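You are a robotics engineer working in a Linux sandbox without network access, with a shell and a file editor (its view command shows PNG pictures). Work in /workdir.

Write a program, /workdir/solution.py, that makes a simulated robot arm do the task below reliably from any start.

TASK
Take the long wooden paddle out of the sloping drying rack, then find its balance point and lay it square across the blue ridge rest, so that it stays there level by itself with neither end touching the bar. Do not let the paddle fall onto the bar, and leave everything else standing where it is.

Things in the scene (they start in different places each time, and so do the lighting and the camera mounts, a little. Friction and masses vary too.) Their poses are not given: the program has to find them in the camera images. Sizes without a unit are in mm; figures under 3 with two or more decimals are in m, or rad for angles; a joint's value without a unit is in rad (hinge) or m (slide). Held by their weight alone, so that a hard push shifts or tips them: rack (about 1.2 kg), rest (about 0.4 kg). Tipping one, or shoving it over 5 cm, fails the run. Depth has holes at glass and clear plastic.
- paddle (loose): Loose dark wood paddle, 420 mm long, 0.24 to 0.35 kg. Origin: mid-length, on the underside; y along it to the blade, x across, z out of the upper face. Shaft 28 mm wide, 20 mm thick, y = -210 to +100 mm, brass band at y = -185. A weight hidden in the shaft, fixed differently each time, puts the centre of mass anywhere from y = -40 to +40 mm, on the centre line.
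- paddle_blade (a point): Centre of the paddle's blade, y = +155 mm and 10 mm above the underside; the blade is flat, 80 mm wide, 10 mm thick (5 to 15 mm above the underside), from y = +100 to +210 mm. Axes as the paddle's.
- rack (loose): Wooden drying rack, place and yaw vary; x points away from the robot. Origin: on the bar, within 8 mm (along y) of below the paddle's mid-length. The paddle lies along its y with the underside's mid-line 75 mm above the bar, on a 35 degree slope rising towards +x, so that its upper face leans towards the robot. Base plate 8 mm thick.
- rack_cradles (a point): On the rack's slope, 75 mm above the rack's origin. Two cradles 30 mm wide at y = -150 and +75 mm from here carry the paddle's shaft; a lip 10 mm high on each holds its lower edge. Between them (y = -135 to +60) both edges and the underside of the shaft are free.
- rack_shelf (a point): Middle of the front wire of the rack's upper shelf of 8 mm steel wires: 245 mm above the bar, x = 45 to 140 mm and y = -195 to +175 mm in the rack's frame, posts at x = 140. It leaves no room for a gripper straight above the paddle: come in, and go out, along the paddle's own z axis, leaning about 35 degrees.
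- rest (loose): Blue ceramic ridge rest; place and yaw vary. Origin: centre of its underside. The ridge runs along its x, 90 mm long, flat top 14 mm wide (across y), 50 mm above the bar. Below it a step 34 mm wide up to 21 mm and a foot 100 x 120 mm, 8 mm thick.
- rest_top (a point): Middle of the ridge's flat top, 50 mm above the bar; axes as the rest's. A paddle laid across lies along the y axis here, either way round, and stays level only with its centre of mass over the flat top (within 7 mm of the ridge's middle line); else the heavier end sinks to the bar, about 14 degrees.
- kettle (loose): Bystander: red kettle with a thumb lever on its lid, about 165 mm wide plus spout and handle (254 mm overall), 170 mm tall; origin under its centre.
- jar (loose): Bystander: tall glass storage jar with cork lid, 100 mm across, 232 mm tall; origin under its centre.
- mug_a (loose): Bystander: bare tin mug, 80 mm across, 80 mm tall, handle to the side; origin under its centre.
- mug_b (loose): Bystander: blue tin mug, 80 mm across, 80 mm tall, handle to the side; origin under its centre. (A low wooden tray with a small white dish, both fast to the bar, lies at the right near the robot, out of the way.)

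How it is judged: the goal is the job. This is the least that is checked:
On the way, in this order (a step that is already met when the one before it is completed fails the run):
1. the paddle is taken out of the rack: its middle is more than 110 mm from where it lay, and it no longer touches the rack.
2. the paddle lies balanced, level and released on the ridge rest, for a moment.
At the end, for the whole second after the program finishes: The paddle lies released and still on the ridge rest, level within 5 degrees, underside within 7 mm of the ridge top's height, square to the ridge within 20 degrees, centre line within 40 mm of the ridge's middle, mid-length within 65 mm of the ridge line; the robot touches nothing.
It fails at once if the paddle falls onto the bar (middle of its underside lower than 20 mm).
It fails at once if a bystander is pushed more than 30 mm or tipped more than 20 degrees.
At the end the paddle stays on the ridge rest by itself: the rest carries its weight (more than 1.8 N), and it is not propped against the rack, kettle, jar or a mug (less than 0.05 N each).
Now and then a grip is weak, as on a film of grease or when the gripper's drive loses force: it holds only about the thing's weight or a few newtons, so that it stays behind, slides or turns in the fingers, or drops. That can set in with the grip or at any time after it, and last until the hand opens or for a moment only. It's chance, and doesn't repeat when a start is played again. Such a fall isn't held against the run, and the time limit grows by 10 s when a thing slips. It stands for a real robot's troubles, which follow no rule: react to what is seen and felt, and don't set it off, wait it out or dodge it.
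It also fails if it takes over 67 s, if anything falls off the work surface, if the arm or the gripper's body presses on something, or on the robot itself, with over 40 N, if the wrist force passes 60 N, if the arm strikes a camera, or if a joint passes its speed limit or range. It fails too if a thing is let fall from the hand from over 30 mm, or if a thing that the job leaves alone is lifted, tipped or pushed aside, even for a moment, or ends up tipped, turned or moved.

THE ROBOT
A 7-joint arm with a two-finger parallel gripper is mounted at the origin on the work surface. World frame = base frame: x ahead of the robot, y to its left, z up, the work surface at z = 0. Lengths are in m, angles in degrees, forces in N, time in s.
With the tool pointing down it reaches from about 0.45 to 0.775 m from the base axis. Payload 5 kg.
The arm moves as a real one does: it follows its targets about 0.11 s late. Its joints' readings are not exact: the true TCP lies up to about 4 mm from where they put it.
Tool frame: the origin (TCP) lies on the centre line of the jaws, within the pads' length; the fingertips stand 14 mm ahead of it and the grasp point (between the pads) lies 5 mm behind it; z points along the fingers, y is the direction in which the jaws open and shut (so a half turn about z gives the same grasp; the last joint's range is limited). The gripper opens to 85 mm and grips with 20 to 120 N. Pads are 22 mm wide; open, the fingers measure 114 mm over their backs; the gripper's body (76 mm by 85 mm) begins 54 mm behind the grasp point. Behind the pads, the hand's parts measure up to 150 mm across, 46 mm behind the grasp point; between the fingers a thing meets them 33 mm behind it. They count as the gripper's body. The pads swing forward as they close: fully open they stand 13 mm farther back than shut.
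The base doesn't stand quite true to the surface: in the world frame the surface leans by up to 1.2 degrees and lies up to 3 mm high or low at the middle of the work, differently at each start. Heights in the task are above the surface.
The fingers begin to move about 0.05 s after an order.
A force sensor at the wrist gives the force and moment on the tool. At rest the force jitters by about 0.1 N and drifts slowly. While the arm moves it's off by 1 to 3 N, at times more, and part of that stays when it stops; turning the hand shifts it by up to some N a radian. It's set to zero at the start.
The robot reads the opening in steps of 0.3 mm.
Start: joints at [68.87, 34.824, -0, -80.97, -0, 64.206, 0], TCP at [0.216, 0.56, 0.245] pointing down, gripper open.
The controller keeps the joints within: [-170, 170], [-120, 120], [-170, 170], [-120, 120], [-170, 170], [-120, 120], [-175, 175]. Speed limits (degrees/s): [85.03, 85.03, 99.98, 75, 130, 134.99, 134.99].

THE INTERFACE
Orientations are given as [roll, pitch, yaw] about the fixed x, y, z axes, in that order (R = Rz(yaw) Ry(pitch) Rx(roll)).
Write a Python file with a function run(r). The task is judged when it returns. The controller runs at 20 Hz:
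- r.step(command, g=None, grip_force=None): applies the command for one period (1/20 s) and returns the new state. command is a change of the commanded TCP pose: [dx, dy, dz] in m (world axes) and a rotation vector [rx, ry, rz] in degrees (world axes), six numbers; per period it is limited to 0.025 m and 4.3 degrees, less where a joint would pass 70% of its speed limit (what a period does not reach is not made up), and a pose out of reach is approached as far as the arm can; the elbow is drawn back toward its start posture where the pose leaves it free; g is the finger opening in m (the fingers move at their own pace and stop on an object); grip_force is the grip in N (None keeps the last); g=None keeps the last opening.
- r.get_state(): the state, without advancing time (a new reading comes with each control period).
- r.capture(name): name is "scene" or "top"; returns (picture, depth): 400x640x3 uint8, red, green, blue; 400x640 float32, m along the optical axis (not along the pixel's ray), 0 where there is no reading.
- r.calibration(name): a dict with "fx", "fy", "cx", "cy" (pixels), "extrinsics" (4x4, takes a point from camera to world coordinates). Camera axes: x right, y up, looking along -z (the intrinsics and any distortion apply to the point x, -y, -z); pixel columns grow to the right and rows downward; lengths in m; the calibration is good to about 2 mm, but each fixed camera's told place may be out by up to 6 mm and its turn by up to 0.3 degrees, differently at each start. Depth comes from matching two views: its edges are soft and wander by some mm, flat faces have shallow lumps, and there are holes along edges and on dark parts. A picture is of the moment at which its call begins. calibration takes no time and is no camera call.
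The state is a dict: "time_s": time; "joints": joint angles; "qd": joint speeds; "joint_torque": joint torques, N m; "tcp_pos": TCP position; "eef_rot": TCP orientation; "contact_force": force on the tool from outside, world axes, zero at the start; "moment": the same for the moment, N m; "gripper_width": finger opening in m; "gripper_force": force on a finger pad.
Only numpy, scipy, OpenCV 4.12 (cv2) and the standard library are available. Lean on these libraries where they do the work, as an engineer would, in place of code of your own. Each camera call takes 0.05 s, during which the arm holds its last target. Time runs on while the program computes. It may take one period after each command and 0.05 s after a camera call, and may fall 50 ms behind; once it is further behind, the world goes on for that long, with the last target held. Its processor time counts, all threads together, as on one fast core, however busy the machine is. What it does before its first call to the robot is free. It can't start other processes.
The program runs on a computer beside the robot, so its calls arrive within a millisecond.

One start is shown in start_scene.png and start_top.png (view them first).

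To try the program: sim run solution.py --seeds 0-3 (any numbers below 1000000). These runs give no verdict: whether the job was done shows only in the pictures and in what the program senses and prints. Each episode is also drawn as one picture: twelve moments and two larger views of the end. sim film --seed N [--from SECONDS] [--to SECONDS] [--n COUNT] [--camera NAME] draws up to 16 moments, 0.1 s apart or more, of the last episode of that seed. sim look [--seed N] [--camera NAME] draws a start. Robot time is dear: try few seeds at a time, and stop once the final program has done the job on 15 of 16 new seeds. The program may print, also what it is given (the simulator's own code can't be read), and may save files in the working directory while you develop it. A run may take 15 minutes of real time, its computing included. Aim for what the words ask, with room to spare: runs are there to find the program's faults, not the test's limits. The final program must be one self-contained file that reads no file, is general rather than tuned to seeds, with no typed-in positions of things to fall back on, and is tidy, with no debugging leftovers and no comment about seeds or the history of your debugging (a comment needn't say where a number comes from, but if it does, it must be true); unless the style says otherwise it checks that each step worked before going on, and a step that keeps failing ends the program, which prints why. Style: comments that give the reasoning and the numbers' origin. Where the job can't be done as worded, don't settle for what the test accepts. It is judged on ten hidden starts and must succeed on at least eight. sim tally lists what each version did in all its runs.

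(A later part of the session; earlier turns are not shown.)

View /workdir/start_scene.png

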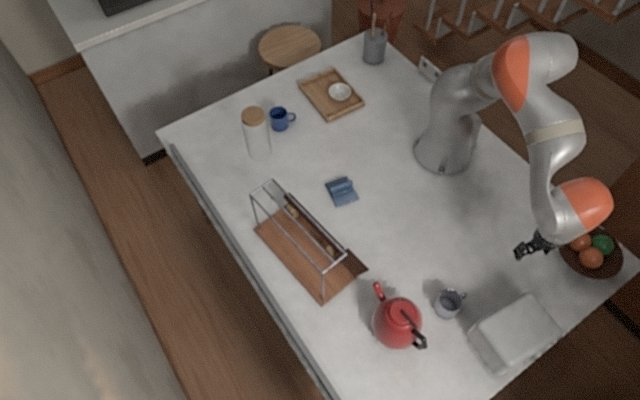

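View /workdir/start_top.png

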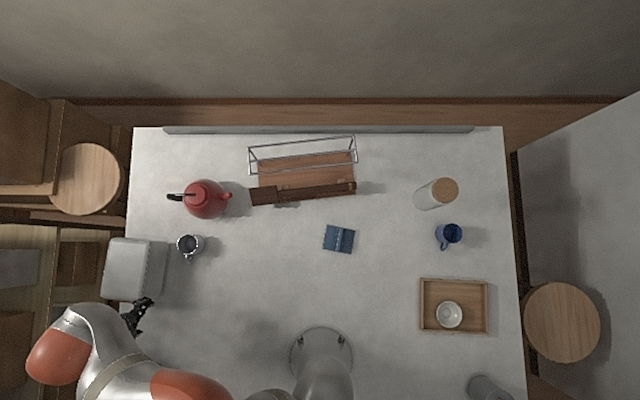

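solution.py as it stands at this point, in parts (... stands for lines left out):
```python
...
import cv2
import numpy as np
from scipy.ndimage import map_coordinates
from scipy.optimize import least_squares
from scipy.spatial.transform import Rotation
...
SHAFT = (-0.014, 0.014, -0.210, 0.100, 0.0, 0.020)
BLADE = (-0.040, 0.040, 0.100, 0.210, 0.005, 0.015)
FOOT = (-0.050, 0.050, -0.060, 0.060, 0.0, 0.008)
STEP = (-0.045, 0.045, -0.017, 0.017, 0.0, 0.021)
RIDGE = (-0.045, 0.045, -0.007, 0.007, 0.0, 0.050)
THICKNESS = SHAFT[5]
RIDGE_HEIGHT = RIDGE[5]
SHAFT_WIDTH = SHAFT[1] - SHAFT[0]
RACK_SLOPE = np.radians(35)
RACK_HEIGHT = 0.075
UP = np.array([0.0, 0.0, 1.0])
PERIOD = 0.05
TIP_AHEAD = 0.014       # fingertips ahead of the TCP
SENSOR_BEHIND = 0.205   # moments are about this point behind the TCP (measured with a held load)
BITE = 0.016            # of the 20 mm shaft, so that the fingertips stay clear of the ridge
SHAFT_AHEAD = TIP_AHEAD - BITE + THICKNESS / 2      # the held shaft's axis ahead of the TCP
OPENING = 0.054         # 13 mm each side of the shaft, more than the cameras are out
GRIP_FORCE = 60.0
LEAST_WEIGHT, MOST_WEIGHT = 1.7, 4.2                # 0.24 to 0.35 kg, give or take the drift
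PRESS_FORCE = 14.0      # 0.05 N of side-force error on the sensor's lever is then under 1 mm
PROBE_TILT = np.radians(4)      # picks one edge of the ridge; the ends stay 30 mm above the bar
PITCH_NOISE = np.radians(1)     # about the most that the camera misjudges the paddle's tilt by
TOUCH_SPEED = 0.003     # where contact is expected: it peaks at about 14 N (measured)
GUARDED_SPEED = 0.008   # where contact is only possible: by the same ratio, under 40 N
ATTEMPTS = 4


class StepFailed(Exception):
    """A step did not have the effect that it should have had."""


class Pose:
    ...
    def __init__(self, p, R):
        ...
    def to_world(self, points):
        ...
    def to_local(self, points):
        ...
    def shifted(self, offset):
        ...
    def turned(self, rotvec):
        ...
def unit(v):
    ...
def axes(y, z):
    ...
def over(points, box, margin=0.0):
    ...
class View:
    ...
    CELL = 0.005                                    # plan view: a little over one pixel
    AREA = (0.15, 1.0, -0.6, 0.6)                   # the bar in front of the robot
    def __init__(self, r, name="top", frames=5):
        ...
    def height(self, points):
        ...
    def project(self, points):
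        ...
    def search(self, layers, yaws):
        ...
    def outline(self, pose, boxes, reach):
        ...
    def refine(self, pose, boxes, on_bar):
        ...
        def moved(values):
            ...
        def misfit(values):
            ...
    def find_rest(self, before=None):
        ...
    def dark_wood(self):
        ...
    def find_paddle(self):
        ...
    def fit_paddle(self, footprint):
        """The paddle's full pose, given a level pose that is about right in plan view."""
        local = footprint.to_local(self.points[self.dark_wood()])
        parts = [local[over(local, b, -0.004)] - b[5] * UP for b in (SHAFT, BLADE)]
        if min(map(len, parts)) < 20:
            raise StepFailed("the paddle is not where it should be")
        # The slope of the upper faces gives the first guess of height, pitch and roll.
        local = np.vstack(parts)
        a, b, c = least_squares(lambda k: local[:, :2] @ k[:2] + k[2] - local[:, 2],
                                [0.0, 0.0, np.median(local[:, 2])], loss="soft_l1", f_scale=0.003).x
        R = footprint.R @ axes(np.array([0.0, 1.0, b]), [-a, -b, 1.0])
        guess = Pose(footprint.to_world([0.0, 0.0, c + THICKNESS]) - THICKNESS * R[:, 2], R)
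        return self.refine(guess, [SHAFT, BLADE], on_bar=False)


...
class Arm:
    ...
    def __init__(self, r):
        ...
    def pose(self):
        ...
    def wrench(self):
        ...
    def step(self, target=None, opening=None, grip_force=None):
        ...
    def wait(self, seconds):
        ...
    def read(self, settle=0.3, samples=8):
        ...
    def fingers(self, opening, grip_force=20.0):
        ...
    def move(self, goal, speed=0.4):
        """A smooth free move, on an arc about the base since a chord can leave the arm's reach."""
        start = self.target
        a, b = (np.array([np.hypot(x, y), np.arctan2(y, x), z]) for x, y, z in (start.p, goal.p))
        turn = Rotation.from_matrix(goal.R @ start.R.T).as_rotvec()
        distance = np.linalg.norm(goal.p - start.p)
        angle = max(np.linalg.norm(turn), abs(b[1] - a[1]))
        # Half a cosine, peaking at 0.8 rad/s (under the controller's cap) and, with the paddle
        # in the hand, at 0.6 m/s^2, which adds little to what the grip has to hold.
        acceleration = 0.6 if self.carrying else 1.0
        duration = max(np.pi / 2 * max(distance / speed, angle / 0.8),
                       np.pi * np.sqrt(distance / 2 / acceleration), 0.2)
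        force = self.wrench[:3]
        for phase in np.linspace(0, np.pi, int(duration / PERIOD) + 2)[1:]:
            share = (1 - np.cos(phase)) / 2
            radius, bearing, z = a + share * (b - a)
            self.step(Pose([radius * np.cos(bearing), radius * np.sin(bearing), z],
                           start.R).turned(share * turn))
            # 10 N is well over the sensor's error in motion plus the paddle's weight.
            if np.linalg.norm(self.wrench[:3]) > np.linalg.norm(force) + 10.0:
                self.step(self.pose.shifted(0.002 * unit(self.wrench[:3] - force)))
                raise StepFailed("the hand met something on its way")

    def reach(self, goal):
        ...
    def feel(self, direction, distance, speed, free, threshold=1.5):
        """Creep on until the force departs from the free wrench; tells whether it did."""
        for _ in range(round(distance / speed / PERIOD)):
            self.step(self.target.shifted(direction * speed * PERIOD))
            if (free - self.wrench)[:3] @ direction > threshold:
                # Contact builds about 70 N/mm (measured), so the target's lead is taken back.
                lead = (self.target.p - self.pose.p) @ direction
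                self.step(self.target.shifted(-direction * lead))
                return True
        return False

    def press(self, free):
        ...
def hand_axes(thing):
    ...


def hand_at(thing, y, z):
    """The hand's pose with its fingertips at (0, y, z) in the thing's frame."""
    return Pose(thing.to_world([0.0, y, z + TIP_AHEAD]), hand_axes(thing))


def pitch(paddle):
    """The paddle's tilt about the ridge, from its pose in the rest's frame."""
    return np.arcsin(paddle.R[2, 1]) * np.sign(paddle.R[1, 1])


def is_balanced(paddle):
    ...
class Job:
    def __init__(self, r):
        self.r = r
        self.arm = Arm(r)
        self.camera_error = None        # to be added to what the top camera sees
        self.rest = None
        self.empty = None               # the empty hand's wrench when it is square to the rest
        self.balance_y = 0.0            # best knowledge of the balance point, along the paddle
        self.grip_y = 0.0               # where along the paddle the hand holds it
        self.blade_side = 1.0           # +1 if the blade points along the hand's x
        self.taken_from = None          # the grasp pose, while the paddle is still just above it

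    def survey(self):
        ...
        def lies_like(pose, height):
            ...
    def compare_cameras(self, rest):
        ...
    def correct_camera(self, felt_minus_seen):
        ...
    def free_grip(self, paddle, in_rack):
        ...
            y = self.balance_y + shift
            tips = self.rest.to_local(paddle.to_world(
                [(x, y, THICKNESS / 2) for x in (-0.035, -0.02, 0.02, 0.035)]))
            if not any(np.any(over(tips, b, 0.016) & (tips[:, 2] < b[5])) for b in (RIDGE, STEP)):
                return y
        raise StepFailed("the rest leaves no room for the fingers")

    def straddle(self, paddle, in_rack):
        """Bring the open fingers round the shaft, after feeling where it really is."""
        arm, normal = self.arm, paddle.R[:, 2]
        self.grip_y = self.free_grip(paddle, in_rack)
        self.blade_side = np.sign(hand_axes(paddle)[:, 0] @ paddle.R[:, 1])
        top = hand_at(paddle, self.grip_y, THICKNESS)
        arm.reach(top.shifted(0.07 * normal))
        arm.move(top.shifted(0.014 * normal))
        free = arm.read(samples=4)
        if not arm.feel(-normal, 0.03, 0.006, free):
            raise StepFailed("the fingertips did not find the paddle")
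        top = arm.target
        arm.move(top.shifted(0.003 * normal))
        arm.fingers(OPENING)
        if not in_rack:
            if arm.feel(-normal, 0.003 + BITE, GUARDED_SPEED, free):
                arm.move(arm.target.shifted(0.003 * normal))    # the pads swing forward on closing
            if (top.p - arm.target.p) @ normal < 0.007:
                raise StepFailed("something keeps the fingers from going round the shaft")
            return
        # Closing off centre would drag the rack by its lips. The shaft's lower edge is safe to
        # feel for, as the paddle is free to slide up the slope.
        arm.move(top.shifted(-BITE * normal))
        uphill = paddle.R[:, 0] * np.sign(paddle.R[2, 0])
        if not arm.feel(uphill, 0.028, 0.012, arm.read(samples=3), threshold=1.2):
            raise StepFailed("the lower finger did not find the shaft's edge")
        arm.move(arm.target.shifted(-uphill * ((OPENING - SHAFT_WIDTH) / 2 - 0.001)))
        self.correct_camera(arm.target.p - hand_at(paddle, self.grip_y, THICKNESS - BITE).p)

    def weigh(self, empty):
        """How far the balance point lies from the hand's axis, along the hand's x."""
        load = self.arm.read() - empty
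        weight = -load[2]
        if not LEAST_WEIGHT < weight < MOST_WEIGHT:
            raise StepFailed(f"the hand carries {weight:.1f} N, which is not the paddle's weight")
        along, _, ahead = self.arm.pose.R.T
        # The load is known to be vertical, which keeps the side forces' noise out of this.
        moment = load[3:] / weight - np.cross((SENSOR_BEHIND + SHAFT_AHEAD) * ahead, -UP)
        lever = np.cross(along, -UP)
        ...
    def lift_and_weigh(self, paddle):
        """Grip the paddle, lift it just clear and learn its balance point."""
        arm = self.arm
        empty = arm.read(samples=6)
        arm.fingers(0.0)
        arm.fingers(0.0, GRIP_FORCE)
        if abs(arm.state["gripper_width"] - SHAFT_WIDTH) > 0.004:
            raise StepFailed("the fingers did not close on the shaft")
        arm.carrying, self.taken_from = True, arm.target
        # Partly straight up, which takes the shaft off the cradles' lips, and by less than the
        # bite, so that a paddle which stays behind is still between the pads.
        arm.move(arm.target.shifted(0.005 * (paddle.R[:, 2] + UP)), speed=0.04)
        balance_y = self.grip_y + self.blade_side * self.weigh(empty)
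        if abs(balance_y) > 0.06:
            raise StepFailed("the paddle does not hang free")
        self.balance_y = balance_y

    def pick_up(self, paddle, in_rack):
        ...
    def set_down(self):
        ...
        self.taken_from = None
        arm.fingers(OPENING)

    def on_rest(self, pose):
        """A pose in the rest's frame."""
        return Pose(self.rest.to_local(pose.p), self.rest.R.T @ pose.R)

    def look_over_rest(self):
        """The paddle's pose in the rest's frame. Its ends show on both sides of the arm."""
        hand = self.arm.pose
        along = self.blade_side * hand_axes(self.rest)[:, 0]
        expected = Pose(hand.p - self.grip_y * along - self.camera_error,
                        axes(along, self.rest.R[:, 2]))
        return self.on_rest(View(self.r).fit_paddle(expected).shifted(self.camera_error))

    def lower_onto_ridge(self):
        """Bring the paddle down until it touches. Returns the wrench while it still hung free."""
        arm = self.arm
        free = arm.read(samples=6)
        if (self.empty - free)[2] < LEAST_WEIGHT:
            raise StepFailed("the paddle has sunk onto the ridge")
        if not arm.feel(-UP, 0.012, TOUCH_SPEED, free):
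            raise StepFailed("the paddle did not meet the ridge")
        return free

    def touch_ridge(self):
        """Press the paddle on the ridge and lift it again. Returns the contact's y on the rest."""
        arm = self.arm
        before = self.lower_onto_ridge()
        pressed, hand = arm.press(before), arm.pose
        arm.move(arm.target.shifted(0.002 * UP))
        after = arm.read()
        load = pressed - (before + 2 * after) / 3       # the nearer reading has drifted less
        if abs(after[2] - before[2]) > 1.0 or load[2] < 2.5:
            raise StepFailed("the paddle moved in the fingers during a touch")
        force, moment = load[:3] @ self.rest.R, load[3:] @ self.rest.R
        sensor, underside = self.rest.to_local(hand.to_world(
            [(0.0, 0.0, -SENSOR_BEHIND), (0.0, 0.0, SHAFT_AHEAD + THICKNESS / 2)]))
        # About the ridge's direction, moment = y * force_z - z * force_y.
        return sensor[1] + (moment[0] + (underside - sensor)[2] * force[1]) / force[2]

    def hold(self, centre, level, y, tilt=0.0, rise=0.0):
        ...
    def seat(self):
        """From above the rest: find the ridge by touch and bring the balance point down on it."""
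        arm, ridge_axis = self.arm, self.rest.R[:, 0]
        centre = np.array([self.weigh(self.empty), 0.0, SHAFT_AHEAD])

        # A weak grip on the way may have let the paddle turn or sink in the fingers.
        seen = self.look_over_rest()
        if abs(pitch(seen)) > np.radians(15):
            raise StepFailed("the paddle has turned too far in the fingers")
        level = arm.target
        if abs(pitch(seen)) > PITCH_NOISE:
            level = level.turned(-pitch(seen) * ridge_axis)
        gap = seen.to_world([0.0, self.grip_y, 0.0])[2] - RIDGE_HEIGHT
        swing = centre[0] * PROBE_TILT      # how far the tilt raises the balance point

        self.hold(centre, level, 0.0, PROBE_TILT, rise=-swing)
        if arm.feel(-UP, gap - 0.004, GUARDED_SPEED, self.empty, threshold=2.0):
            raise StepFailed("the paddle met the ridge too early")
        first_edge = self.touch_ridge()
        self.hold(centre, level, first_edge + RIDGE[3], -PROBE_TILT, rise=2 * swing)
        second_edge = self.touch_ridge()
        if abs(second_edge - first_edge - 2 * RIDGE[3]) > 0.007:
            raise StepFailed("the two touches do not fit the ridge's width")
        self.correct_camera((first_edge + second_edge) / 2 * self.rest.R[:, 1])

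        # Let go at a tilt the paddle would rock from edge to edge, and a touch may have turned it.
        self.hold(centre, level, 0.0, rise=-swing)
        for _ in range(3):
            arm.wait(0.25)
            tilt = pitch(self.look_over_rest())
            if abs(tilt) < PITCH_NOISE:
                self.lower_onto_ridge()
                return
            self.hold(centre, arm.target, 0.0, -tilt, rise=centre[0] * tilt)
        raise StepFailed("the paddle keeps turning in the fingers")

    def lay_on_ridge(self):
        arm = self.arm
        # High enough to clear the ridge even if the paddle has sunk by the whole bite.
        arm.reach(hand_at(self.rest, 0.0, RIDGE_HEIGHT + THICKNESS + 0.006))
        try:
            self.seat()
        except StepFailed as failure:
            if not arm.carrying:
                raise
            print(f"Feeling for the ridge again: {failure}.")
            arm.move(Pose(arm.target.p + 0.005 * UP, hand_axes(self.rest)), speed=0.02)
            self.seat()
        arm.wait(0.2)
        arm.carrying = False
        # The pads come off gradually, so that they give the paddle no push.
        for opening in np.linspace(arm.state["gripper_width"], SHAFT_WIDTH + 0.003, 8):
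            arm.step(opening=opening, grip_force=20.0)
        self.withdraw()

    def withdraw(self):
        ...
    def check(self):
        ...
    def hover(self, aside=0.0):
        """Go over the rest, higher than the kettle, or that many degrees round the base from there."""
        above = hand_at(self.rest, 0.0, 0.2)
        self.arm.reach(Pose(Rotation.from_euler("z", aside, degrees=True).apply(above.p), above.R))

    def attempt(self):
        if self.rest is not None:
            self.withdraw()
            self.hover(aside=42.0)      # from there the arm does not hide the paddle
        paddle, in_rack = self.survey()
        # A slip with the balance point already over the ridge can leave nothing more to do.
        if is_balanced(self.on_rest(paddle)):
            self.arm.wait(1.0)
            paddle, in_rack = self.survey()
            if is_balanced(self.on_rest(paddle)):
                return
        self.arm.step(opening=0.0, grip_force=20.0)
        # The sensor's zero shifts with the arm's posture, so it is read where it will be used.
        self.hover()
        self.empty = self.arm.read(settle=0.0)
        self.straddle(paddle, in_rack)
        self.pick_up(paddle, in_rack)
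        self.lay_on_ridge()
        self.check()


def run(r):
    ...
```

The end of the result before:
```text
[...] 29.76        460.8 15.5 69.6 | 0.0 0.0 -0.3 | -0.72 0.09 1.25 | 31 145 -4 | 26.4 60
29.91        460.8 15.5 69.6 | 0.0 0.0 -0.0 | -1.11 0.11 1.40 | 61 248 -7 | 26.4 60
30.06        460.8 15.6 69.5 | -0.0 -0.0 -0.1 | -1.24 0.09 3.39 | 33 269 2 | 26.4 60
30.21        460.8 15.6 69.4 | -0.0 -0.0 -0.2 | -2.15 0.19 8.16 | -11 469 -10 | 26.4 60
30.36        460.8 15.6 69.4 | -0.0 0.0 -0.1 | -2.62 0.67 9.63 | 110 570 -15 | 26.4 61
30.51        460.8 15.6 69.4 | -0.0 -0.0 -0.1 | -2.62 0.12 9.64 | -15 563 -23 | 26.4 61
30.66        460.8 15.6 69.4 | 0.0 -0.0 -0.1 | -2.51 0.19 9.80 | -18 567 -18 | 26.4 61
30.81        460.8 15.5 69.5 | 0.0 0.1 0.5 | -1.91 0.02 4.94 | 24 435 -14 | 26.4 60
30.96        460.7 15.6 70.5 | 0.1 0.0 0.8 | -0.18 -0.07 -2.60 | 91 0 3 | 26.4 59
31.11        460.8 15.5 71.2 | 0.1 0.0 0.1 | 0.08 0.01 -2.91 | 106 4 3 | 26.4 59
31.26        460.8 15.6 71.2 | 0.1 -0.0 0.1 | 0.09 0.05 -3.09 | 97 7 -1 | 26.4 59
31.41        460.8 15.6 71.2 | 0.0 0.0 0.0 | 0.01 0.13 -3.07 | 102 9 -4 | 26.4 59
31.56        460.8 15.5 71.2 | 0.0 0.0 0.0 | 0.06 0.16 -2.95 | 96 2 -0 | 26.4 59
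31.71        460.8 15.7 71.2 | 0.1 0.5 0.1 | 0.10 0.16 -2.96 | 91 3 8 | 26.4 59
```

```bash
cd /workdir; python3 - <<'E'
s=open('solution.py').read()
def between(a,b,new):
    global s
    i=s.index(a);j=s.index(b,i) if b else len(s);s=s[:i]+new+s[j:]
def rep(a,b):
    global s
    assert s.count(a)==1,a
    s=s.replace(a,b)
rep('''        for _ in range(round(distance / speed / PERIOD)):
            self.step(self.target.shifted(direction * speed * PERIOD))
''','''        # The last two periods only watch, while the lagging arm catches up.
        for advance in [speed * PERIOD] * round(distance / speed / PERIOD) + [0.0, 0.0]:
            self.step(self.target.shifted(direction * advance))
''')
between("        # Half a cosine","        force = self.wrench[:3]",'''        # Half a cosine, peaking at 0.8 rad/s (under the controller's cap). The paddle, ends
        # included, is accelerated gently so as to add little to what the grip has to hold.
        sweep, acceleration = (max(distance, angle * BLADE[3]), 0.6) if self.carrying else (distance, 1.0)
        duration = max(np.pi / 2 * max(distance / speed, angle / 0.8),
                       np.pi * np.sqrt(sweep / 2 / acceleration), 0.2)
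''')
between("    def straddle","        # Closing off centre",'''    def straddle(self, paddle, in_rack):
        """Bring the open fingers round the shaft, coming in along the paddle's own z."""
        self.grip_y = self.free_grip(paddle, in_rack)
        self.blade_side = np.sign(hand_axes(paddle)[:, 0] @ paddle.R[:, 1])
        self.arm.step(opening=0.0 if in_rack else OPENING, grip_force=20.0)
        self.arm.reach(hand_at(paddle, self.grip_y, THICKNESS + 0.07))
        if in_rack:
            self.straddle_racked(paddle)
        else:
            self.straddle_fallen(paddle)

    def straddle_fallen(self, paddle):
        """The camera has been corrected by touch by now, but anything may lie beside the shaft."""
        arm, normal = self.arm, paddle.R[:, 2]
        start = hand_at(paddle, self.grip_y, THICKNESS + 0.002)
        arm.move(start, speed=0.1)
        # The pads swing forward on closing, so room for that is felt for and then given back.
        # The bite comes out 2 mm short, as a margin for the camera's remaining error in height.
        swing = 0.005
        arm.feel(-normal, BITE + swing, GUARDED_SPEED, arm.read(samples=4))
        arm.move(arm.target.shifted(swing * normal))
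        if (start.p - arm.target.p) @ normal < 0.008:
            raise StepFailed("something keeps the fingers from going round the shaft")

    def straddle_racked(self, paddle):
        """Feel for the shaft's upper face and its edge, which also shows the camera's error."""
        arm, normal = self.arm, paddle.R[:, 2]
        arm.move(hand_at(paddle, self.grip_y, THICKNESS + 0.014))
        if not arm.feel(-normal, 0.03, 0.006, arm.read(samples=4)):
            raise StepFailed("the fingertips did not find the paddle")
        top = arm.target
        arm.move(top.shifted(0.003 * normal))
        arm.fingers(OPENING)
''')
rep("        self.arm.step(opening=0.0, grip_force=20.0)\n","")
rep("arm.reach(hand_at(self.rest, 0.0, RIDGE_HEIGHT + THICKNESS + 0.006))","arm.reach(self.over_ridge(THICKNESS + 0.006))")
rep("above = hand_at(self.rest, 0.0, 0.2)","above = self.over_ridge(0.15)")
rep('''    def look_over_rest''','''    def over_ridge(self, gap):
        """The hand above the ridge's middle, or farther out along it to spare the elbow's range."""
        outward = np.clip(0.43 - np.hypot(*self.rest.p[:2]), 0.0, 0.02)
        return hand_at(self.rest, 0.0, RIDGE_HEIGHT + gap).shifted(outward * self.rest.R[:, 0])

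    def look_over_rest''')
open('solution.py','w').write(s)
E
cat solution.py dbg_tail.py inj_tail.py > inj.py; sim run inj.py --seeds 1-2 | cut -d'|' -f1; cat solution.py dbg_tail.py > dbg.py; sim run dbg.py --seeds 10-17 | cut -d'|' -f1
```

```text
seed 1: ran (48.49 s, 0.74 s of it while the program computed)
  peaks (forces smoothed over 0.04 s; joint_speed as a share of its limit): {'wrist_N': 14.17, 'joint_speed': 0.48}
  printed:
    drop
    log 427019
    0.0 survey [670.9  67.   70.1][  0.4 -34.    8. ] True 
    11.4 straddle None 
    13.6 weigh -3.7 
    Attempt 1 failed at 15.5 s: the paddle slipped out of the fingers.
    18.4 survey [507.8  65.2   4.9][ 0.2  1.  -3.5] False 
    26.9 straddle None 
    29.1 weigh -32.7 
    31.7 weigh -30.2 
    31.7 look_over_rest [ -1.1 -27.6  68.3][ 0.7 -1.   0.3] 
    38.6 touch_ridge -12.5 
    42.7 touch_ridge -2.2 
    43.3 look_over_rest [-0.8 -5.1 49.8][1.  0.1 0.3] 
    46.3 look_over_rest [-0.1 -4.7 49. ][ 0.4 -3.2  0.2] 
    46.6 look_over_rest [-0.2 -4.7 48.5][ 0.7 -3.   0.2] 
    46.9 look_over_rest [-0.1 -4.6 48.2][ 0.5 -3.7  0.2] 
    The paddle lies balanced on the ridge.
seed 2: ran (68.04 s, 0.74 s of it while the program computed)
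  peaks (forces smoothed over 0.04 s; joint_speed as a share of its limit): {'wrist_N': 11.81, 'joint_speed': 0.49}
  printed:
    tip
    log 412133
    0.0 survey [660.5 -37.3  74. ][  1.  -35.2  -7.6] True 
    11.5 straddle None 
    13.7 weigh -19.1 
    17.9 weigh -0.9 
    20.9 weigh -1.3 
    20.9 look_over_rest [ 1.3 18.8 71.3][-0.2  1.3 -0.1] 
    28.0 touch_ridge -9.5 
    31.8 touch_ridge 1.1 
    32.4 look_over_rest [ 1.8 20.  50.9][-0.3  1.2  0.1] 
    35.6 look_over_rest [ 1.7 25.6 42.6][-13.6   1.1  -0.1] 
    Attempt 1 failed at 35.6 s: the paddle does not stay level across the ridge.
    38.3 survey [463.9  49.9  43.9][-12.3   0.8  -3.3] False 
    46.7 straddle None 
    48.9 weigh -0.4 
    51.3 weigh 0.7 
    51.3 look_over_rest [ 1.6 20.  69. ][ 0.  -0.2 -0. ] 
    58.3 touch_ridge -9.3 
    62.1 touch_ridge -1.1 
    62.7 look_over_rest [ 2.5 13.8 49.9][-0.  -0.7  0.1] 
    65.8 look_over_rest [ 1.8 14.1 48.4][ 0.1  0.5 -0. ] 
    66.1 look_over_rest [ 1.8 13.7 48.6][ 0.1 -0.2 -0. ] 
    66.4 look_over_rest [ 1.8 13.9 48.5][-0.1  0.8 -0. ] 
    The paddle lies balanced on the ridge.
seed 1 drawn, picture: /workdir/pics/film_23_1.png
seed 2 drawn, picture: /workdir/pics/film_23_2.png
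2 run
seed 10: ran (37.99 s, 0.54 s of it while the program computed)
  peaks (forces smoothed over 0.04 s; joint_speed as a share of its limit): {'wrist_N': 10.69, 'joint_speed': 0.49}
  printed:
    log 460082
    0.0 survey [694.7 -61.5  72.6][  0.6 -34.2  -6.5] True 
    11.5 straddle None 
    13.7 weigh -9.0 
    17.8 weigh -1.5 
    20.9 weigh -2.8 
    20.9 look_over_rest [ 2.1  9.1 71.7][ 0.3  2.5 -0.1] 
    28.3 touch_ridge -10.5 
    32.0 touch_ridge 2.2 
    32.6 look_over_rest [ 2.4  8.8 50.3][0.2 3.4 0. ] 
    35.8 look_over_rest [ 2.4  8.8 48.5][0.3 3.  0.1] 
    36.1 look_over_rest [ 2.5  9.1 48.7][-0.1  2.8  0. ] 
    36.4 look_over_rest [ 2.3  9.1 48.7][-0.   2.4  0.1] 
    The paddle lies balanced on the ridge.
seed 11: ran (39.66 s, 0.66 s of it while the program computed)
  peaks (forces smoothed over 0.04 s; joint_speed as a share of its limit): {'wrist_N': 11.39, 'joint_speed': 0.5}
  printed:
    log 402054
    0.0 survey [646.   -5.   69.3][ -0.5 -35.4  -7.7] True 
    12.9 straddle None 
    15.1 weigh 31.4 
    19.3 weigh -1.1 
    22.4 weigh 0.5 
    22.4 look_over_rest [  1.3 -32.   74. ][-0.1  1.1  0. ] 
    29.9 touch_ridge -5.5 
    33.6 touch_ridge 8.1 
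    34.2 look_over_rest [  1.2 -31.4  50.8][-0.1  3.4 -0.1] 
    37.4 look_over_rest [  1.4 -31.   49. ][0.  1.8 0. ] 
    37.7 look_over_rest [  1.2 -30.9  48.3][ 0.2  2.3 -0. ] 
    38.0 look_over_rest [  1.3 -31.   48.5][0.2 1.9 0. ] 
    The paddle lies balanced on the ridge.
seed 12: ran (38.37 s, 0.52 s of it while the program computed)
  peaks (forces smoothed over 0.04 s; joint_speed as a share of its limit): {'wrist_N': 12.45, 'joint_speed': 0.68}
  printed:
    log 407815
    0.0 survey [658.8  56.1  77.9][ -0.4 -35.9  -5.2] True 
    12.2 straddle None 
    14.4 weigh 24.4 
    18.4 weigh 3.9 
    21.6 weigh 4.3 
    21.6 look_over_rest [  1.8 -21.4  71.1][ 0.5 -1.5  0. ] 
    28.6 touch_ridge -11.2 
    32.4 touch_ridge -0.2 
    33.0 look_over_rest [ -0.1 -31.7  51.3][ 0.3 -1.5 -0.1] 
    36.2 look_over_rest [ -0.3 -31.4  50. ][-0.  -2.8 -0.2] 
    36.5 look_over_rest [ -1.2 -31.3  49.7][ 0.3 -1.4 -0.5] 
    36.8 look_over_rest [ -1.  -31.3  49. ][ 0.4 -0.7 -0.4] 
    The paddle lies balanced on the ridge.
seed 13: ran (39.13 s, 0.47 s of it while the program computed)
  peaks (forces smoothed over 0.04 s; joint_speed as a share of its limit): {'wrist_N': 12.59, 'joint_speed': 0.49}
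  printed:
    log 454906
    0.0 survey [690.2  53.8  77.8][  0.3 -34.5  -4.1] True 
    12.5 straddle None 
    14.7 weigh 23.4 
    19.0 weigh 0.3 
    22.1 weigh 2.1 
    22.1 look_over_rest [  2.3 -22.   71.8][ 0.4 -0.7 -0.1] 
    29.4 touch_ridge -12.4 
    33.1 touch_ridge 2.3 
    33.7 look_over_rest [  2.4 -29.3  50.9][ 0.2 -1.6 -0.1] 
    37.0 look_over_rest [  2.7 -29.7  48.6][ 0.5 -1.5 -0.1] 
    37.3 look_over_rest [  2.7 -29.7  48.3][ 0.5 -1.1 -0.1] 
    37.6 look_over_rest [  2.5 -29.6  48.5][ 0.4 -0.6 -0.1] 
    The paddle lies balanced on the ridge.
seed 14: ran (55.46 s, 0.71 s of it while the program computed)
  peaks (forces smoothed over 0.04 s; joint_speed as a share of its limit): {'wrist_N': 12.78, 'joint_speed': 0.7}
  printed:
    log 424434
    0.0 survey [685.  -24.7  75.7][ -0.7 -35.5   6.8] True 
    11.8 straddle None 
    14.1 weigh 0.0 
    Attempt 1 failed at 14.4 s: the paddle slipped out of the fingers.
    18.6 survey [685.9 -24.2  77.6][ -0.7 -35.5   6.7] True 
    29.3 straddle None 
    31.5 weigh -6.4 
    35.6 weigh -1.8 
    38.7 weigh -2.0 
    38.7 look_over_rest [ 1.   4.3 71.4][ 0.1 -1.4  0.2] 
    45.7 touch_ridge -10.8 
    49.6 touch_ridge -0.3 
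    50.2 look_over_rest [ 0.4  0.8 50.9][ 0.1 -2.   0.2] 
    53.3 look_over_rest [ 0.8  1.3 48.9][ 0.5 -1.7  0.1] 
    53.6 look_over_rest [ 0.8  1.4 49. ][ 0.3 -1.9  0.1] 
    53.9 look_over_rest [ 0.8  1.4 49.2][ 0.3 -1.3  0.1] 
    The paddle lies balanced on the ridge.
seed 15: ran (38.05 s, 0.5 s of it while the program computed)
  peaks (forces smoothed over 0.04 s; joint_speed as a share of its limit): {'wrist_N': 9.94, 'joint_speed': 0.5}
  printed:
    log 408048
    0.0 survey [678.1  37.3  72.5][  1.2 -34.8  -8.3] True 
    11.9 straddle None 
    14.2 weigh -7.3 
    17.9 weigh -3.6 
    20.9 weigh -7.4 
    20.9 look_over_rest [ 3.5  7.3 72. ][ 0.1 -1.1 -0. ] 
    28.4 touch_ridge -11.7 
    32.1 touch_ridge 0.3 
    32.7 look_over_rest [ 1.6  8.8 50.7][-0.1 -1.2 -0. ] 
    35.9 look_over_rest [ 1.4  9.2 48.8][-0.3  0.2 -0.1] 
    36.2 look_over_rest [ 1.3  9.1 49.2][-0.3 -1.6 -0. ] 
    36.5 look_over_rest [ 1.2  9.1 48.9][-0.2 -1.1 -0. ] 
    The paddle lies balanced on the ridge.
seed 16: ran (45.78 s, 1.38 s of it while the program computed)
  peaks (forces smoothed over 0.04 s; joint_speed as a share of its limit): {'wrist_N': 10.3, 'joint_speed': 0.49}
  printed:
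    log 420249
    0.0 survey [671.2 -27.7  77.4][ -0.8 -34.9  -2.2] True 
    12.8 straddle None 
    15.0 weigh -25.5 
    19.3 weigh -0.7 
    22.3 weigh -0.6 
    22.3 look_over_rest [ 0.5 26.1 69.6][ 0.8  0.1 -0.3] 
    30.0 touch_ridge -8.9 
    33.8 touch_ridge 2.3 
    34.4 look_over_rest [ 1.8 23.4 48.2][ 0.7 -1.5 -0. ] 
    37.5 look_over_rest [ 1.2 23.7 39.2][3.2 0.2 0. ] 
    37.8 look_over_rest [ 1.1 23.7 40.3][ 2.9  0.7 -0. ] 
    38.1 look_over_rest [ 1.2 23.5 43.8][ 1.7  0.  -0. ] 
    38.4 look_over_rest [ 1.1 23.6 43.5][ 1.6  0.2 -0.1] 
    38.7 look_over_rest [ 1.2 23.6 43.4][ 1.6 -0.4 -0.1] 
    39.0 look_over_rest [ 1.  23.7 43.1][ 1.9  0.9 -0. ] 
    39.3 look_over_rest [ 1.3 23.6 42.5][ 2.4 -0.7 -0.1] 
    39.6 look_over_rest [ 1.  23.6 45. ][ 1.3  0.1 -0.1] 
    Attempt 1 failed at 39.6 s: the paddle does not stay level across the ridge.
    42.4 survey [472.5 -47.8  54.5][ -0.4  -0.7 -12.2] False 
    43.9 survey [472.4 -47.8  54.5][ -0.5  -0.  -12.3] False 
    The paddle lies balanced on the ridge.
seed 17: ran (34.47 s, 0.62 s of it while the program computed)
  peaks (forces smoothed over 0.04 s; joint_speed as a share of its limit): {'wrist_N': 10.53, 'joint_speed': 0.49}
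  printed:
    log 437585
    0.0 survey [688.  -62.7  76.6][  1.2 -35.   -2.8] True 
    12.3 straddle None 
    14.5 weigh 3.3 
    17.6 weigh 7.0 
    17.6 look_over_rest [-1.  -0.4 73.9][-0.  -0.1 -0. ] 
    24.7 touch_ridge -13.3 
    28.5 touch_ridge -1.7 
    29.1 look_over_rest [ -0.4 -15.   52. ][-0.2 -0.3  0. ] 
    32.3 look_over_rest [ -0.5 -14.9  49.8][-0.2 -1.1 -0.1] 
    32.6 look_over_rest [ -0.8 -14.9  49.5][ 0.2  0.1 -0.1] 
    32.9 look_over_rest [ -0.5 -15.   49.5][ 0.1 -0.7 -0. ] 
    The paddle lies balanced on the ridge.
seed 10 drawn, picture: /workdir/pics/film_31_10.png
seed 11 drawn, picture: /workdir/pics/film_31_11.png
seed 12 drawn, picture: /workdir/pics/film_31_12.png
seed 13 drawn, picture: /workdir/pics/film_31_13.png
seed 14 drawn, picture: /workdir/pics/film_31_14.png
seed 15 drawn, picture: /workdir/pics/film_31_15.png
seed 16 drawn, picture: /workdir/pics/film_31_16.png
seed 17 drawn, picture: /workdir/pics/film_31_17.png
8 run
```

```bash
cd /workdir; cat > dr.py <<'E'
import pickle,numpy as np,sys
from scipy.spatial.transform import Rotation as Ro
np.set_printoptions(precision=1,suppress=True,linewidth=200)
for k in sys.argv[1:]:
    L=pickle.load(open(f'data/log{k}.pkl','rb'))[0]
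    t=np.array([l[1]['time_s'] for l in L]);P=np.array([l[2] for l in L]);w=np.array([l[1]['gripper_width'] for l in L])
    M=np.array([l[1]['moment']@l[3][:,1] for l in L])*1e3;F=np.array([l[1]['contact_force'][2] for l in L]);tilt=np.degrees([l[3][2,0] for l in L])
    still=np.r_[False,np.linalg.norm(np.diff(P,axis=0),axis=1)<1e-9];i=0;print(k)
    while i<len(L):
        j=i
        while j<len(L) and still[j]: j+=1
        if j-i>=11 and P[i,0]<.52 and w[i+8]>.02 and F[i+8]<1 or (j==len(L) and j>i):
            a=i+6 if j<len(L) else i+1
            print('   t %.1f z %.0f tilt %.1f w %.0f n %d M %.1f Fz %.2f'%(t[i],P[i,2]*1e3,tilt[i],w[j-1]*1e3,j-a,M[a:j].mean(),F[a:j].mean()))
        i=j+1
E
python3 dr.py 408048 437585 454906 402054 460082 407815
```

View /workdir/pics/film_31_16.png

```text
408048
   t 3.1 z 213 tilt 1.0 w 86 n 9 M -25.5 Fz -0.01
   t 20.0 z 92 tilt 1.0 w 26 n 14 M -16.6 Fz -2.41
   t 23.9 z 75 tilt 5.0 w 26 n 8 M -131.7 Fz -2.41
   t 27.8 z 71 tilt 5.0 w 26 n 8 M -133.0 Fz -2.33
   t 28.9 z 70 tilt -3.0 w 26 n 6 M 101.1 Fz -2.55
   t 31.4 z 70 tilt -3.0 w 26 n 8 M 103.3 Fz -2.38
   t 32.5 z 71 tilt 1.0 w 26 n 11 M -19.4 Fz -2.43
   t 34.5 z 68 tilt 1.0 w 54 n 12 M -18.4 Fz -0.15
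   t 35.9 z 128 tilt 1.0 w 54 n 2 M -24.1 Fz 0.06
437585
   t 3.7 z 217 tilt 1.0 w 86 n 9 M -23.4 Fz 0.02
   t 16.6 z 94 tilt 1.0 w 26 n 14 M -54.3 Fz -2.79
   t 20.7 z 74 tilt 5.0 w 26 n 8 M -181.8 Fz -2.76
   t 24.1 z 71 tilt 5.0 w 26 n 8 M -178.5 Fz -2.71
   t 25.3 z 72 tilt -3.0 w 26 n 6 M 66.3 Fz -2.84
   t 27.9 z 72 tilt -3.0 w 26 n 8 M 67.8 Fz -2.85
   t 28.9 z 71 tilt 1.0 w 26 n 11 M -54.8 Fz -2.80
   t 30.9 z 69 tilt 1.0 w 54 n 12 M -31.0 Fz -0.39
   t 32.3 z 129 tilt 1.0 w 54 n 2 M -20.4 Fz 0.03
454906
   t 3.5 z 220 tilt 0.2 w 86 n 9 M -8.3 Fz 0.07
   t 21.1 z 95 tilt 0.2 w 26 n 14 M -15.4 Fz -2.57
   t 25.0 z 77 tilt 4.2 w 26 n 8 M -130.6 Fz -2.68
   t 28.7 z 73 tilt 4.2 w 26 n 8 M -134.4 Fz -2.57
   t 29.9 z 74 tilt -3.8 w 26 n 6 M 101.1 Fz -2.61
   t 32.5 z 74 tilt -3.8 w 26 n 8 M 101.9 Fz -2.59
   t 33.5 z 74 tilt 0.2 w 26 n 11 M -13.6 Fz -2.69
   t 35.5 z 71 tilt 0.2 w 54 n 12 M -9.4 Fz -0.43
   t 37.0 z 131 tilt 0.2 w 54 n 2 M -6.0 Fz 0.01
402054
   t 3.5 z 210 tilt -0.5 w 86 n 9 M 8.1 Fz 0.10
   t 21.4 z 92 tilt -0.5 w 26 n 14 M 10.9 Fz -2.97
   t 25.5 z 72 tilt 3.5 w 26 n 8 M -109.7 Fz -2.90
   t 29.3 z 69 tilt 3.5 w 26 n 8 M -109.7 Fz -2.94
   t 30.5 z 69 tilt -4.5 w 26 n 6 M 135.3 Fz -2.92
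   t 32.9 z 69 tilt -4.5 w 26 n 8 M 134.7 Fz -2.92
   t 34.0 z 69 tilt -0.5 w 26 n 11 M 10.3 Fz -2.95
   t 36.0 z 67 tilt -0.5 w 54 n 12 M 7.4 Fz -0.38
   t 37.4 z 127 tilt -0.5 w 54 n 2 M 6.1 Fz 0.10
460082
   t 3.2 z 217 tilt 0.6 w 86 n 9 M -14.0 Fz 0.06
   t 20.0 z 97 tilt 0.6 w 26 n 14 M -11.6 Fz -2.76
   t 23.8 z 80 tilt 4.6 w 26 n 8 M -130.2 Fz -2.84
   t 27.6 z 76 tilt 4.6 w 26 n 8 M -130.4 Fz -2.84
   t 28.8 z 76 tilt -3.4 w 26 n 6 M 112.7 Fz -2.86
   t 31.4 z 76 tilt -3.4 w 26 n 8 M 112.3 Fz -2.89
   t 32.4 z 76 tilt 0.6 w 26 n 11 M -11.8 Fz -2.78
   t 34.4 z 74 tilt 0.6 w 54 n 12 M -7.7 Fz -0.33
   t 35.8 z 134 tilt 0.6 w 54 n 2 M -6.8 Fz -0.01
407815
   t 3.8 z 216 tilt -0.2 w 86 n 9 M -1.1 Fz -0.15
   t 20.6 z 94 tilt -0.2 w 26 n 14 M -10.3 Fz -2.63
   t 24.4 z 76 tilt 3.8 w 26 n 8 M -126.6 Fz -2.48
   t 28.0 z 73 tilt 3.8 w 26 n 8 M -124.7 Fz -2.52
   t 29.2 z 74 tilt -4.2 w 26 n 6 M 110.1 Fz -2.52
   t 31.8 z 73 tilt -4.2 w 26 n 8 M 113.9 Fz -2.54
   t 32.8 z 73 tilt -0.2 w 26 n 11 M -5.8 Fz -2.65
   t 34.8 z 71 tilt -0.2 w 54 n 12 M 2.4 Fz -0.42
   t 36.2 z 131 tilt -0.2 w 54 n 2 M -2.5 Fz 0.05
```

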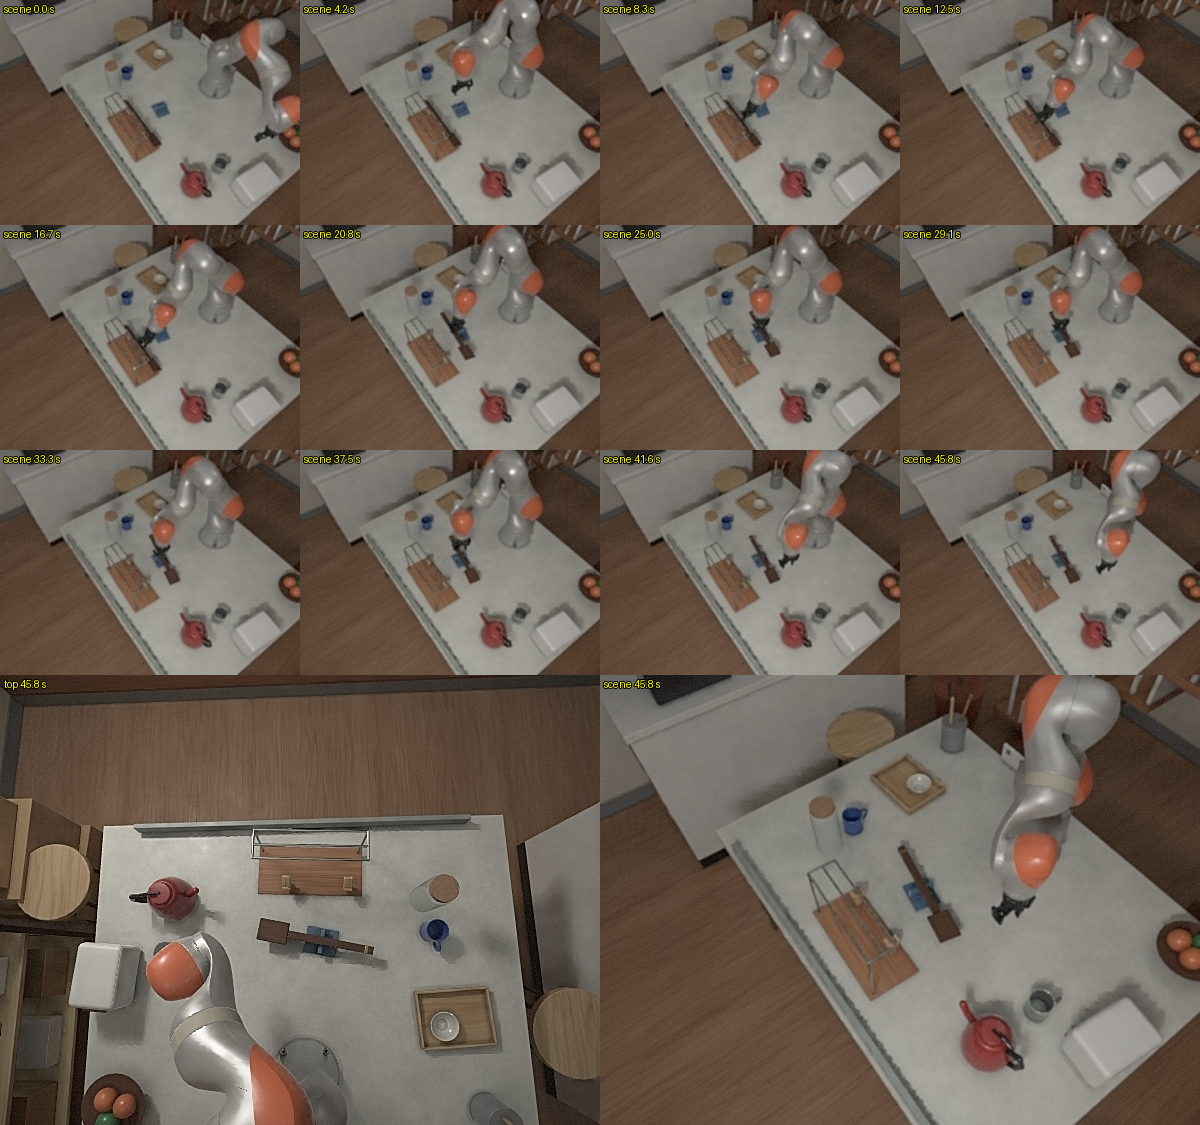

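```bash
cd /workdir; python3 - <<'E'
import pickle,numpy as np
for k in (407815,424434):
    L=pickle.load(open(f'data/log{k}.pkl','rb'))[0]
    q=np.array([abs(l[1]['qd'])/[85,85,100,75,130,135,135] for l in L]);t=np.array([l[1]['time_s'] for l in L])
    print(q.max(0).round(2),t[q.argmax(0)].round(1),np.abs([l[1]['joints'] for l in L]).max(0).round())
s=open('solution.py').read()
def between(a,b,new):
    global s
    i=s.index(a);j=s.index(b,i) if b else len(s);s=s[:i]+new+s[j:]
def rep(a,b):
    global s
    assert s.count(a)==1,a
    s=s.replace(a,b)
between("        parts = [local[over","        a, b, c = least",'''        local = np.vstack([local[over(local, b, -0.004)] - b[5] * UP for b in (SHAFT, BLADE)])
        if len(local) < 60:
            raise StepFailed("the paddle is not where it should be")
        # The slope of the upper faces gives the first guess of height, pitch and roll.
''')
between("    def look_over_rest","    def lower_onto_ridge",'''    def look_over_rest(self):
        """The paddle's pose in the rest's frame, from its ends that show beside the arm."""
        hand, view = self.arm.pose, View(self.r)
        along = self.blade_side * hand_axes(self.rest)[:, 0]
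        fit = view.fit_paddle(Pose(hand.p - self.grip_y * along - self.camera_error,
                                   axes(along, self.rest.R[:, 2])))
        seen = self.on_rest(fit.shifted(self.camera_error))
        wood = fit.to_local(view.points[view.dark_wood()])
        y = wood[over(wood, SHAFT) | over(wood, BLADE), 1]
        short, long = sorted((y[y < self.grip_y], y[y >= self.grip_y]), key=extent)
        if extent(long) < 0.04:
            raise StepFailed("the arm hides the paddle")
        if extent(short) > 0.04:
            return seen
        # One end alone gives a poor slope. The line from it to the height known by touch is
        # better; the depth's soft edges make the paddle look 1 mm low (measured).
        gap = hand.p[2] - self.seated_z if self.arm.carrying else 0.0
        end, grip = seen.to_world([(0.0, long.mean(), 0.0), (0.0, self.grip_y, 0.0)])
        grip[2] = RIDGE_HEIGHT + gap - 0.001
        R = axes((end - grip) / (long.mean() - self.grip_y), seen.R[:, 2])
        return Pose(grip - self.grip_y * R[:, 1], R)

''')
rep('''def pitch(paddle):''','''def extent(values):
    """The length that values cover, less a few strays."""
    return np.ptp(np.percentile(values, [2, 98])) if len(values) > 20 else 0.0


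def pitch(paddle):''')
rep('''        self.taken_from = None          # the grasp''','''        self.seated_z = None            # the hand's height at which the paddle meets the ridge
        self.taken_from = None          # the grasp''')
rep('''threshold=2.0):
''','''threshold=2.0):
            self.seated_z = arm.pose.p[2]
''')
rep('''        self.hold(centre, level, 0.0, rise=-swing)
''','''        self.hold(centre, level, 0.0, rise=-swing)
        # Tilted, the paddle met an edge of the ridge a little above where it will lie flat.
        self.seated_z = arm.target.p[2] - LIFT_OFF - RIDGE[3] * PROBE_TILT
''')
rep("arm.move(arm.target.shifted(0.002 * UP))","arm.move(arm.target.shifted(LIFT_OFF * UP))")
rep("ATTEMPTS = 4\n","LIFT_OFF = 0.002        # after a touch on the ridge, to read the sensor unloaded\nATTEMPTS = 4\n")
rep('''        arm.reach(self.over_ridge(THICKNESS + 0.006))
''','''        arm.reach(self.over_ridge(THICKNESS + 0.006))
        self.seated_z = self.over_ridge(THICKNESS - BITE).p[2]
''')
rep("0.005 * (paddle.R[:, 2] + UP)","0.003 * paddle.R[:, 2] + 0.008 * UP")
rep("# Partly straight up","# Mostly straight up")
open('solution.py','w').write(s)
E
cat >> dbg_tail.py <<'E'
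_ex=extent
def extent(v):
    x=_ex(v);print('%.0f'%(x*1e3),end=' ');return x
E
cat solution.py dbg_tail.py > dbg.py; sim run dbg.py --seeds 16 | cut -d'|' -f1;  sim run dbg.py --seeds 20-24 | cut -d'|' -f1
```

```text
[0.68 0.25 0.4  0.19 0.15 0.48 0.38] [5.4 6.4 5.5 2.3 5.3 5.2 2.4] [ 69.  45.  22. 115.   5.  64.  96.]
[0.7  0.27 0.46 0.27 0.16 0.45 0.46] [16.3 15.3 22.2  2.1 22.   4.6  2.1] [ 69.  45.  15. 113.  14.  64. 116.]
seed 16: ran (39.83 s, 0.53 s of it while the program computed)
  peaks (forces smoothed over 0.04 s; joint_speed as a share of its limit): {'wrist_N': 11.89, 'joint_speed': 0.49}
  printed:
    log 420249
    0.0 survey [671.2 -27.7  77.5][ -0.8 -34.9  -2.2] True 
    12.5 straddle None 
    14.8 weigh -26.2 
    19.2 weigh 1.2 
    22.2 weigh 1.5 
    43 139 139 43 22.2 look_over_rest [ 0.8 26.8 69. ][ 1.  -0.6 -0.3] 
    30.0 touch_ridge -9.2 
    33.8 touch_ridge 2.1 
    54 142 142 54 34.4 look_over_rest [ 1.6 22.  47.9][ 0.7 -0.5 -0. ] 
    22 137 137 22 37.6 look_over_rest [ 1.2 22.  48.9][-0.3  0.7 -0.1] 
    22 139 139 22 37.9 look_over_rest [ 1.2 22.1 48.9][-0.3  0.2 -0.1] 
    21 138 138 21 38.2 look_over_rest [ 1.2 21.9 48.9][-0.1 -0.5 -0.1] 
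    The paddle lies balanced on the ridge.
seed 16 drawn, picture: /workdir/pics/film_32_16.png
1 run
seed 20: ran (39.64 s, 0.49 s of it while the program computed)
  peaks (forces smoothed over 0.04 s; joint_speed as a share of its limit): {'wrist_N': 11.66, 'joint_speed': 0.48}
  printed:
    log 422086
    0.0 survey [657.7 -27.5  85.5][ -1.2 -35.6   0.7] True 
    12.7 straddle None 
    14.9 weigh 19.3 
    19.3 weigh 0.5 
    22.3 weigh 0.7 
    99 87 99 87 22.3 look_over_rest [  1.7 -19.7  69.6][0.4 0.7 0.2] 
    30.0 touch_ridge -6.3 
    33.6 touch_ridge 8.9 
    93 88 93 88 34.2 look_over_rest [  1.1 -19.5  48.4][0.5 2.1 0.3] 
    88 81 88 81 37.5 look_over_rest [  1.3 -19.1  46.7][0.3 0.3 0.2] 
    79 83 83 79 37.8 look_over_rest [  1.3 -19.2  47. ][0.2 1.1 0.3] 
    88 83 88 83 38.1 look_over_rest [  1.2 -19.1  46.8][0.4 0.8 0.2] 
    The paddle lies balanced on the ridge.
seed 21: ran (39.19 s, 0.54 s of it while the program computed)
  peaks (forces smoothed over 0.04 s; joint_speed as a share of its limit): {'wrist_N': 10.68, 'joint_speed': 0.56}
  printed:
    log 460315
    0.0 survey [690.   18.1  76.7][ -0.5 -34.2  -6.9] True 
    12.2 straddle None 
    14.5 weigh 25.8 
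    19.0 weigh -0.4 
    22.2 weigh -0.3 
    83 105 105 83 22.2 look_over_rest [  3.9 -26.1  70.1][ 0.5 -0.8 -0. ] 
    29.5 touch_ridge -11.8 
    33.3 touch_ridge 0.1 
    88 105 105 88 33.9 look_over_rest [  4.1 -31.7  49.6][ 0.4 -0.   0.1] 
    70 106 106 70 37.0 look_over_rest [  3.7 -31.6  47.6][ 0.5  0.7 -0. ] 
    68 107 107 68 37.3 look_over_rest [  4.  -31.7  47.7][ 0.6 -0.1 -0. ] 
    73 107 107 73 37.6 look_over_rest [  3.9 -31.5  48.2][ 0.4  0.1 -0. ] 
    The paddle lies balanced on the ridge.
seed 22: ran (39.34 s, 0.49 s of it while the program computed)
  peaks (forces smoothed over 0.04 s; joint_speed as a share of its limit): {'wrist_N': 11.87, 'joint_speed': 0.49}
  printed:
    log 420245
    0.0 survey [658.2 -51.1  73.8][ -0.3 -34.6   2.6] True 
    12.8 straddle None 
    15.0 weigh -27.8 
    19.5 weigh -1.9 
    22.6 weigh -2.9 
    56 116 116 56 22.6 look_over_rest [ 0.8 27.6 71.3][0.1 0.5 0.1] 
    29.7 touch_ridge -7.6 
    33.4 touch_ridge 5.2 
    56 118 118 56 34.0 look_over_rest [ 2.4 29.4 50.8][0.3 0.4 0.4] 
    50 106 106 50 37.2 look_over_rest [ 1.8 29.  49.5][0.  0.6 0.2] 
    54 109 109 54 37.5 look_over_rest [ 2.1 29.  48.7][0.1 0.3 0.2] 
    50 108 108 50 37.8 look_over_rest [ 1.9 29.  48.9][0.2 1.4 0.2] 
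    The paddle lies balanced on the ridge.
seed 23: ran (38.72 s, 0.57 s of it while the program computed)
  peaks (forces smoothed over 0.04 s; joint_speed as a share of its limit): {'wrist_N': 10.36, 'joint_speed': 0.47}
  printed:
    log 418798
    0.0 survey [680.   17.1  81.2][ -0.8 -35.5  -6.5] True 
    12.3 straddle None 
    14.6 weigh 16.9 
    18.9 weigh -0.3 
    21.9 weigh -1.8 
    86 100 100 86 21.9 look_over_rest [  0.  -14.9  70.2][ 0.4  1.  -0.1] 
    29.0 touch_ridge -9.7 
    32.7 touch_ridge 2.0 
    84 100 100 84 33.3 look_over_rest [ -0.5 -17.   50.7][ 0.4  0.8 -0.2] 
    71 96 96 71 36.5 look_over_rest [ -0.2 -17.1  48.7][ 0.3  0.9 -0.2] 
    75 96 96 75 36.8 look_over_rest [ -0.2 -17.1  48.5][ 0.4  0.8 -0.2] 
    76 98 98 76 37.1 look_over_rest [ -0.4 -17.2  49.4][ 0.1  1.8 -0.2] 
    The paddle lies balanced on the ridge.
seed 24: ran (39.47 s, 0.47 s of it while the program computed)
  peaks (forces smoothed over 0.04 s; joint_speed as a share of its limit): {'wrist_N': 12.73, 'joint_speed': 0.52}
  printed:
    log 411087
    0.0 survey [656.7 -21.9  79.7][  1.3 -35.6  -0.5] True 
    12.8 straddle None 
    15.0 weigh 6.5 
    19.3 weigh 1.6 
    22.4 weigh 4.7 
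    93 91 93 91 22.4 look_over_rest [ 3.6 -7.7 70.8][ 0.3 -2.2  0.2] 
    29.7 touch_ridge -11.2 
    33.5 touch_ridge -0.0 
    92 91 92 91 34.1 look_over_rest [  3.7 -17.5  50.1][ 0.1 -1.9  0. ] 
    84 90 90 84 37.3 look_over_rest [  3.3 -18.3  48.6][ 0.4 -1.7  0.1] 
    91 91 91 91 37.6 look_over_rest [  3.  -18.2  48.2][ 0.4 -0.3  0.1] 
    86 91 91 86 37.9 look_over_rest [  3.  -18.4  49. ][ 0.4 -0.7  0.1] 
    The paddle lies balanced on the ridge.
seed 20 drawn, picture: /workdir/pics/film_37_20.png
seed 21 drawn, picture: /workdir/pics/film_37_21.png
seed 22 drawn, picture: /workdir/pics/film_37_22.png
seed 23 drawn, picture: /workdir/pics/film_37_23.png
seed 24 drawn, picture: /workdir/pics/film_37_24.png
5 run
```

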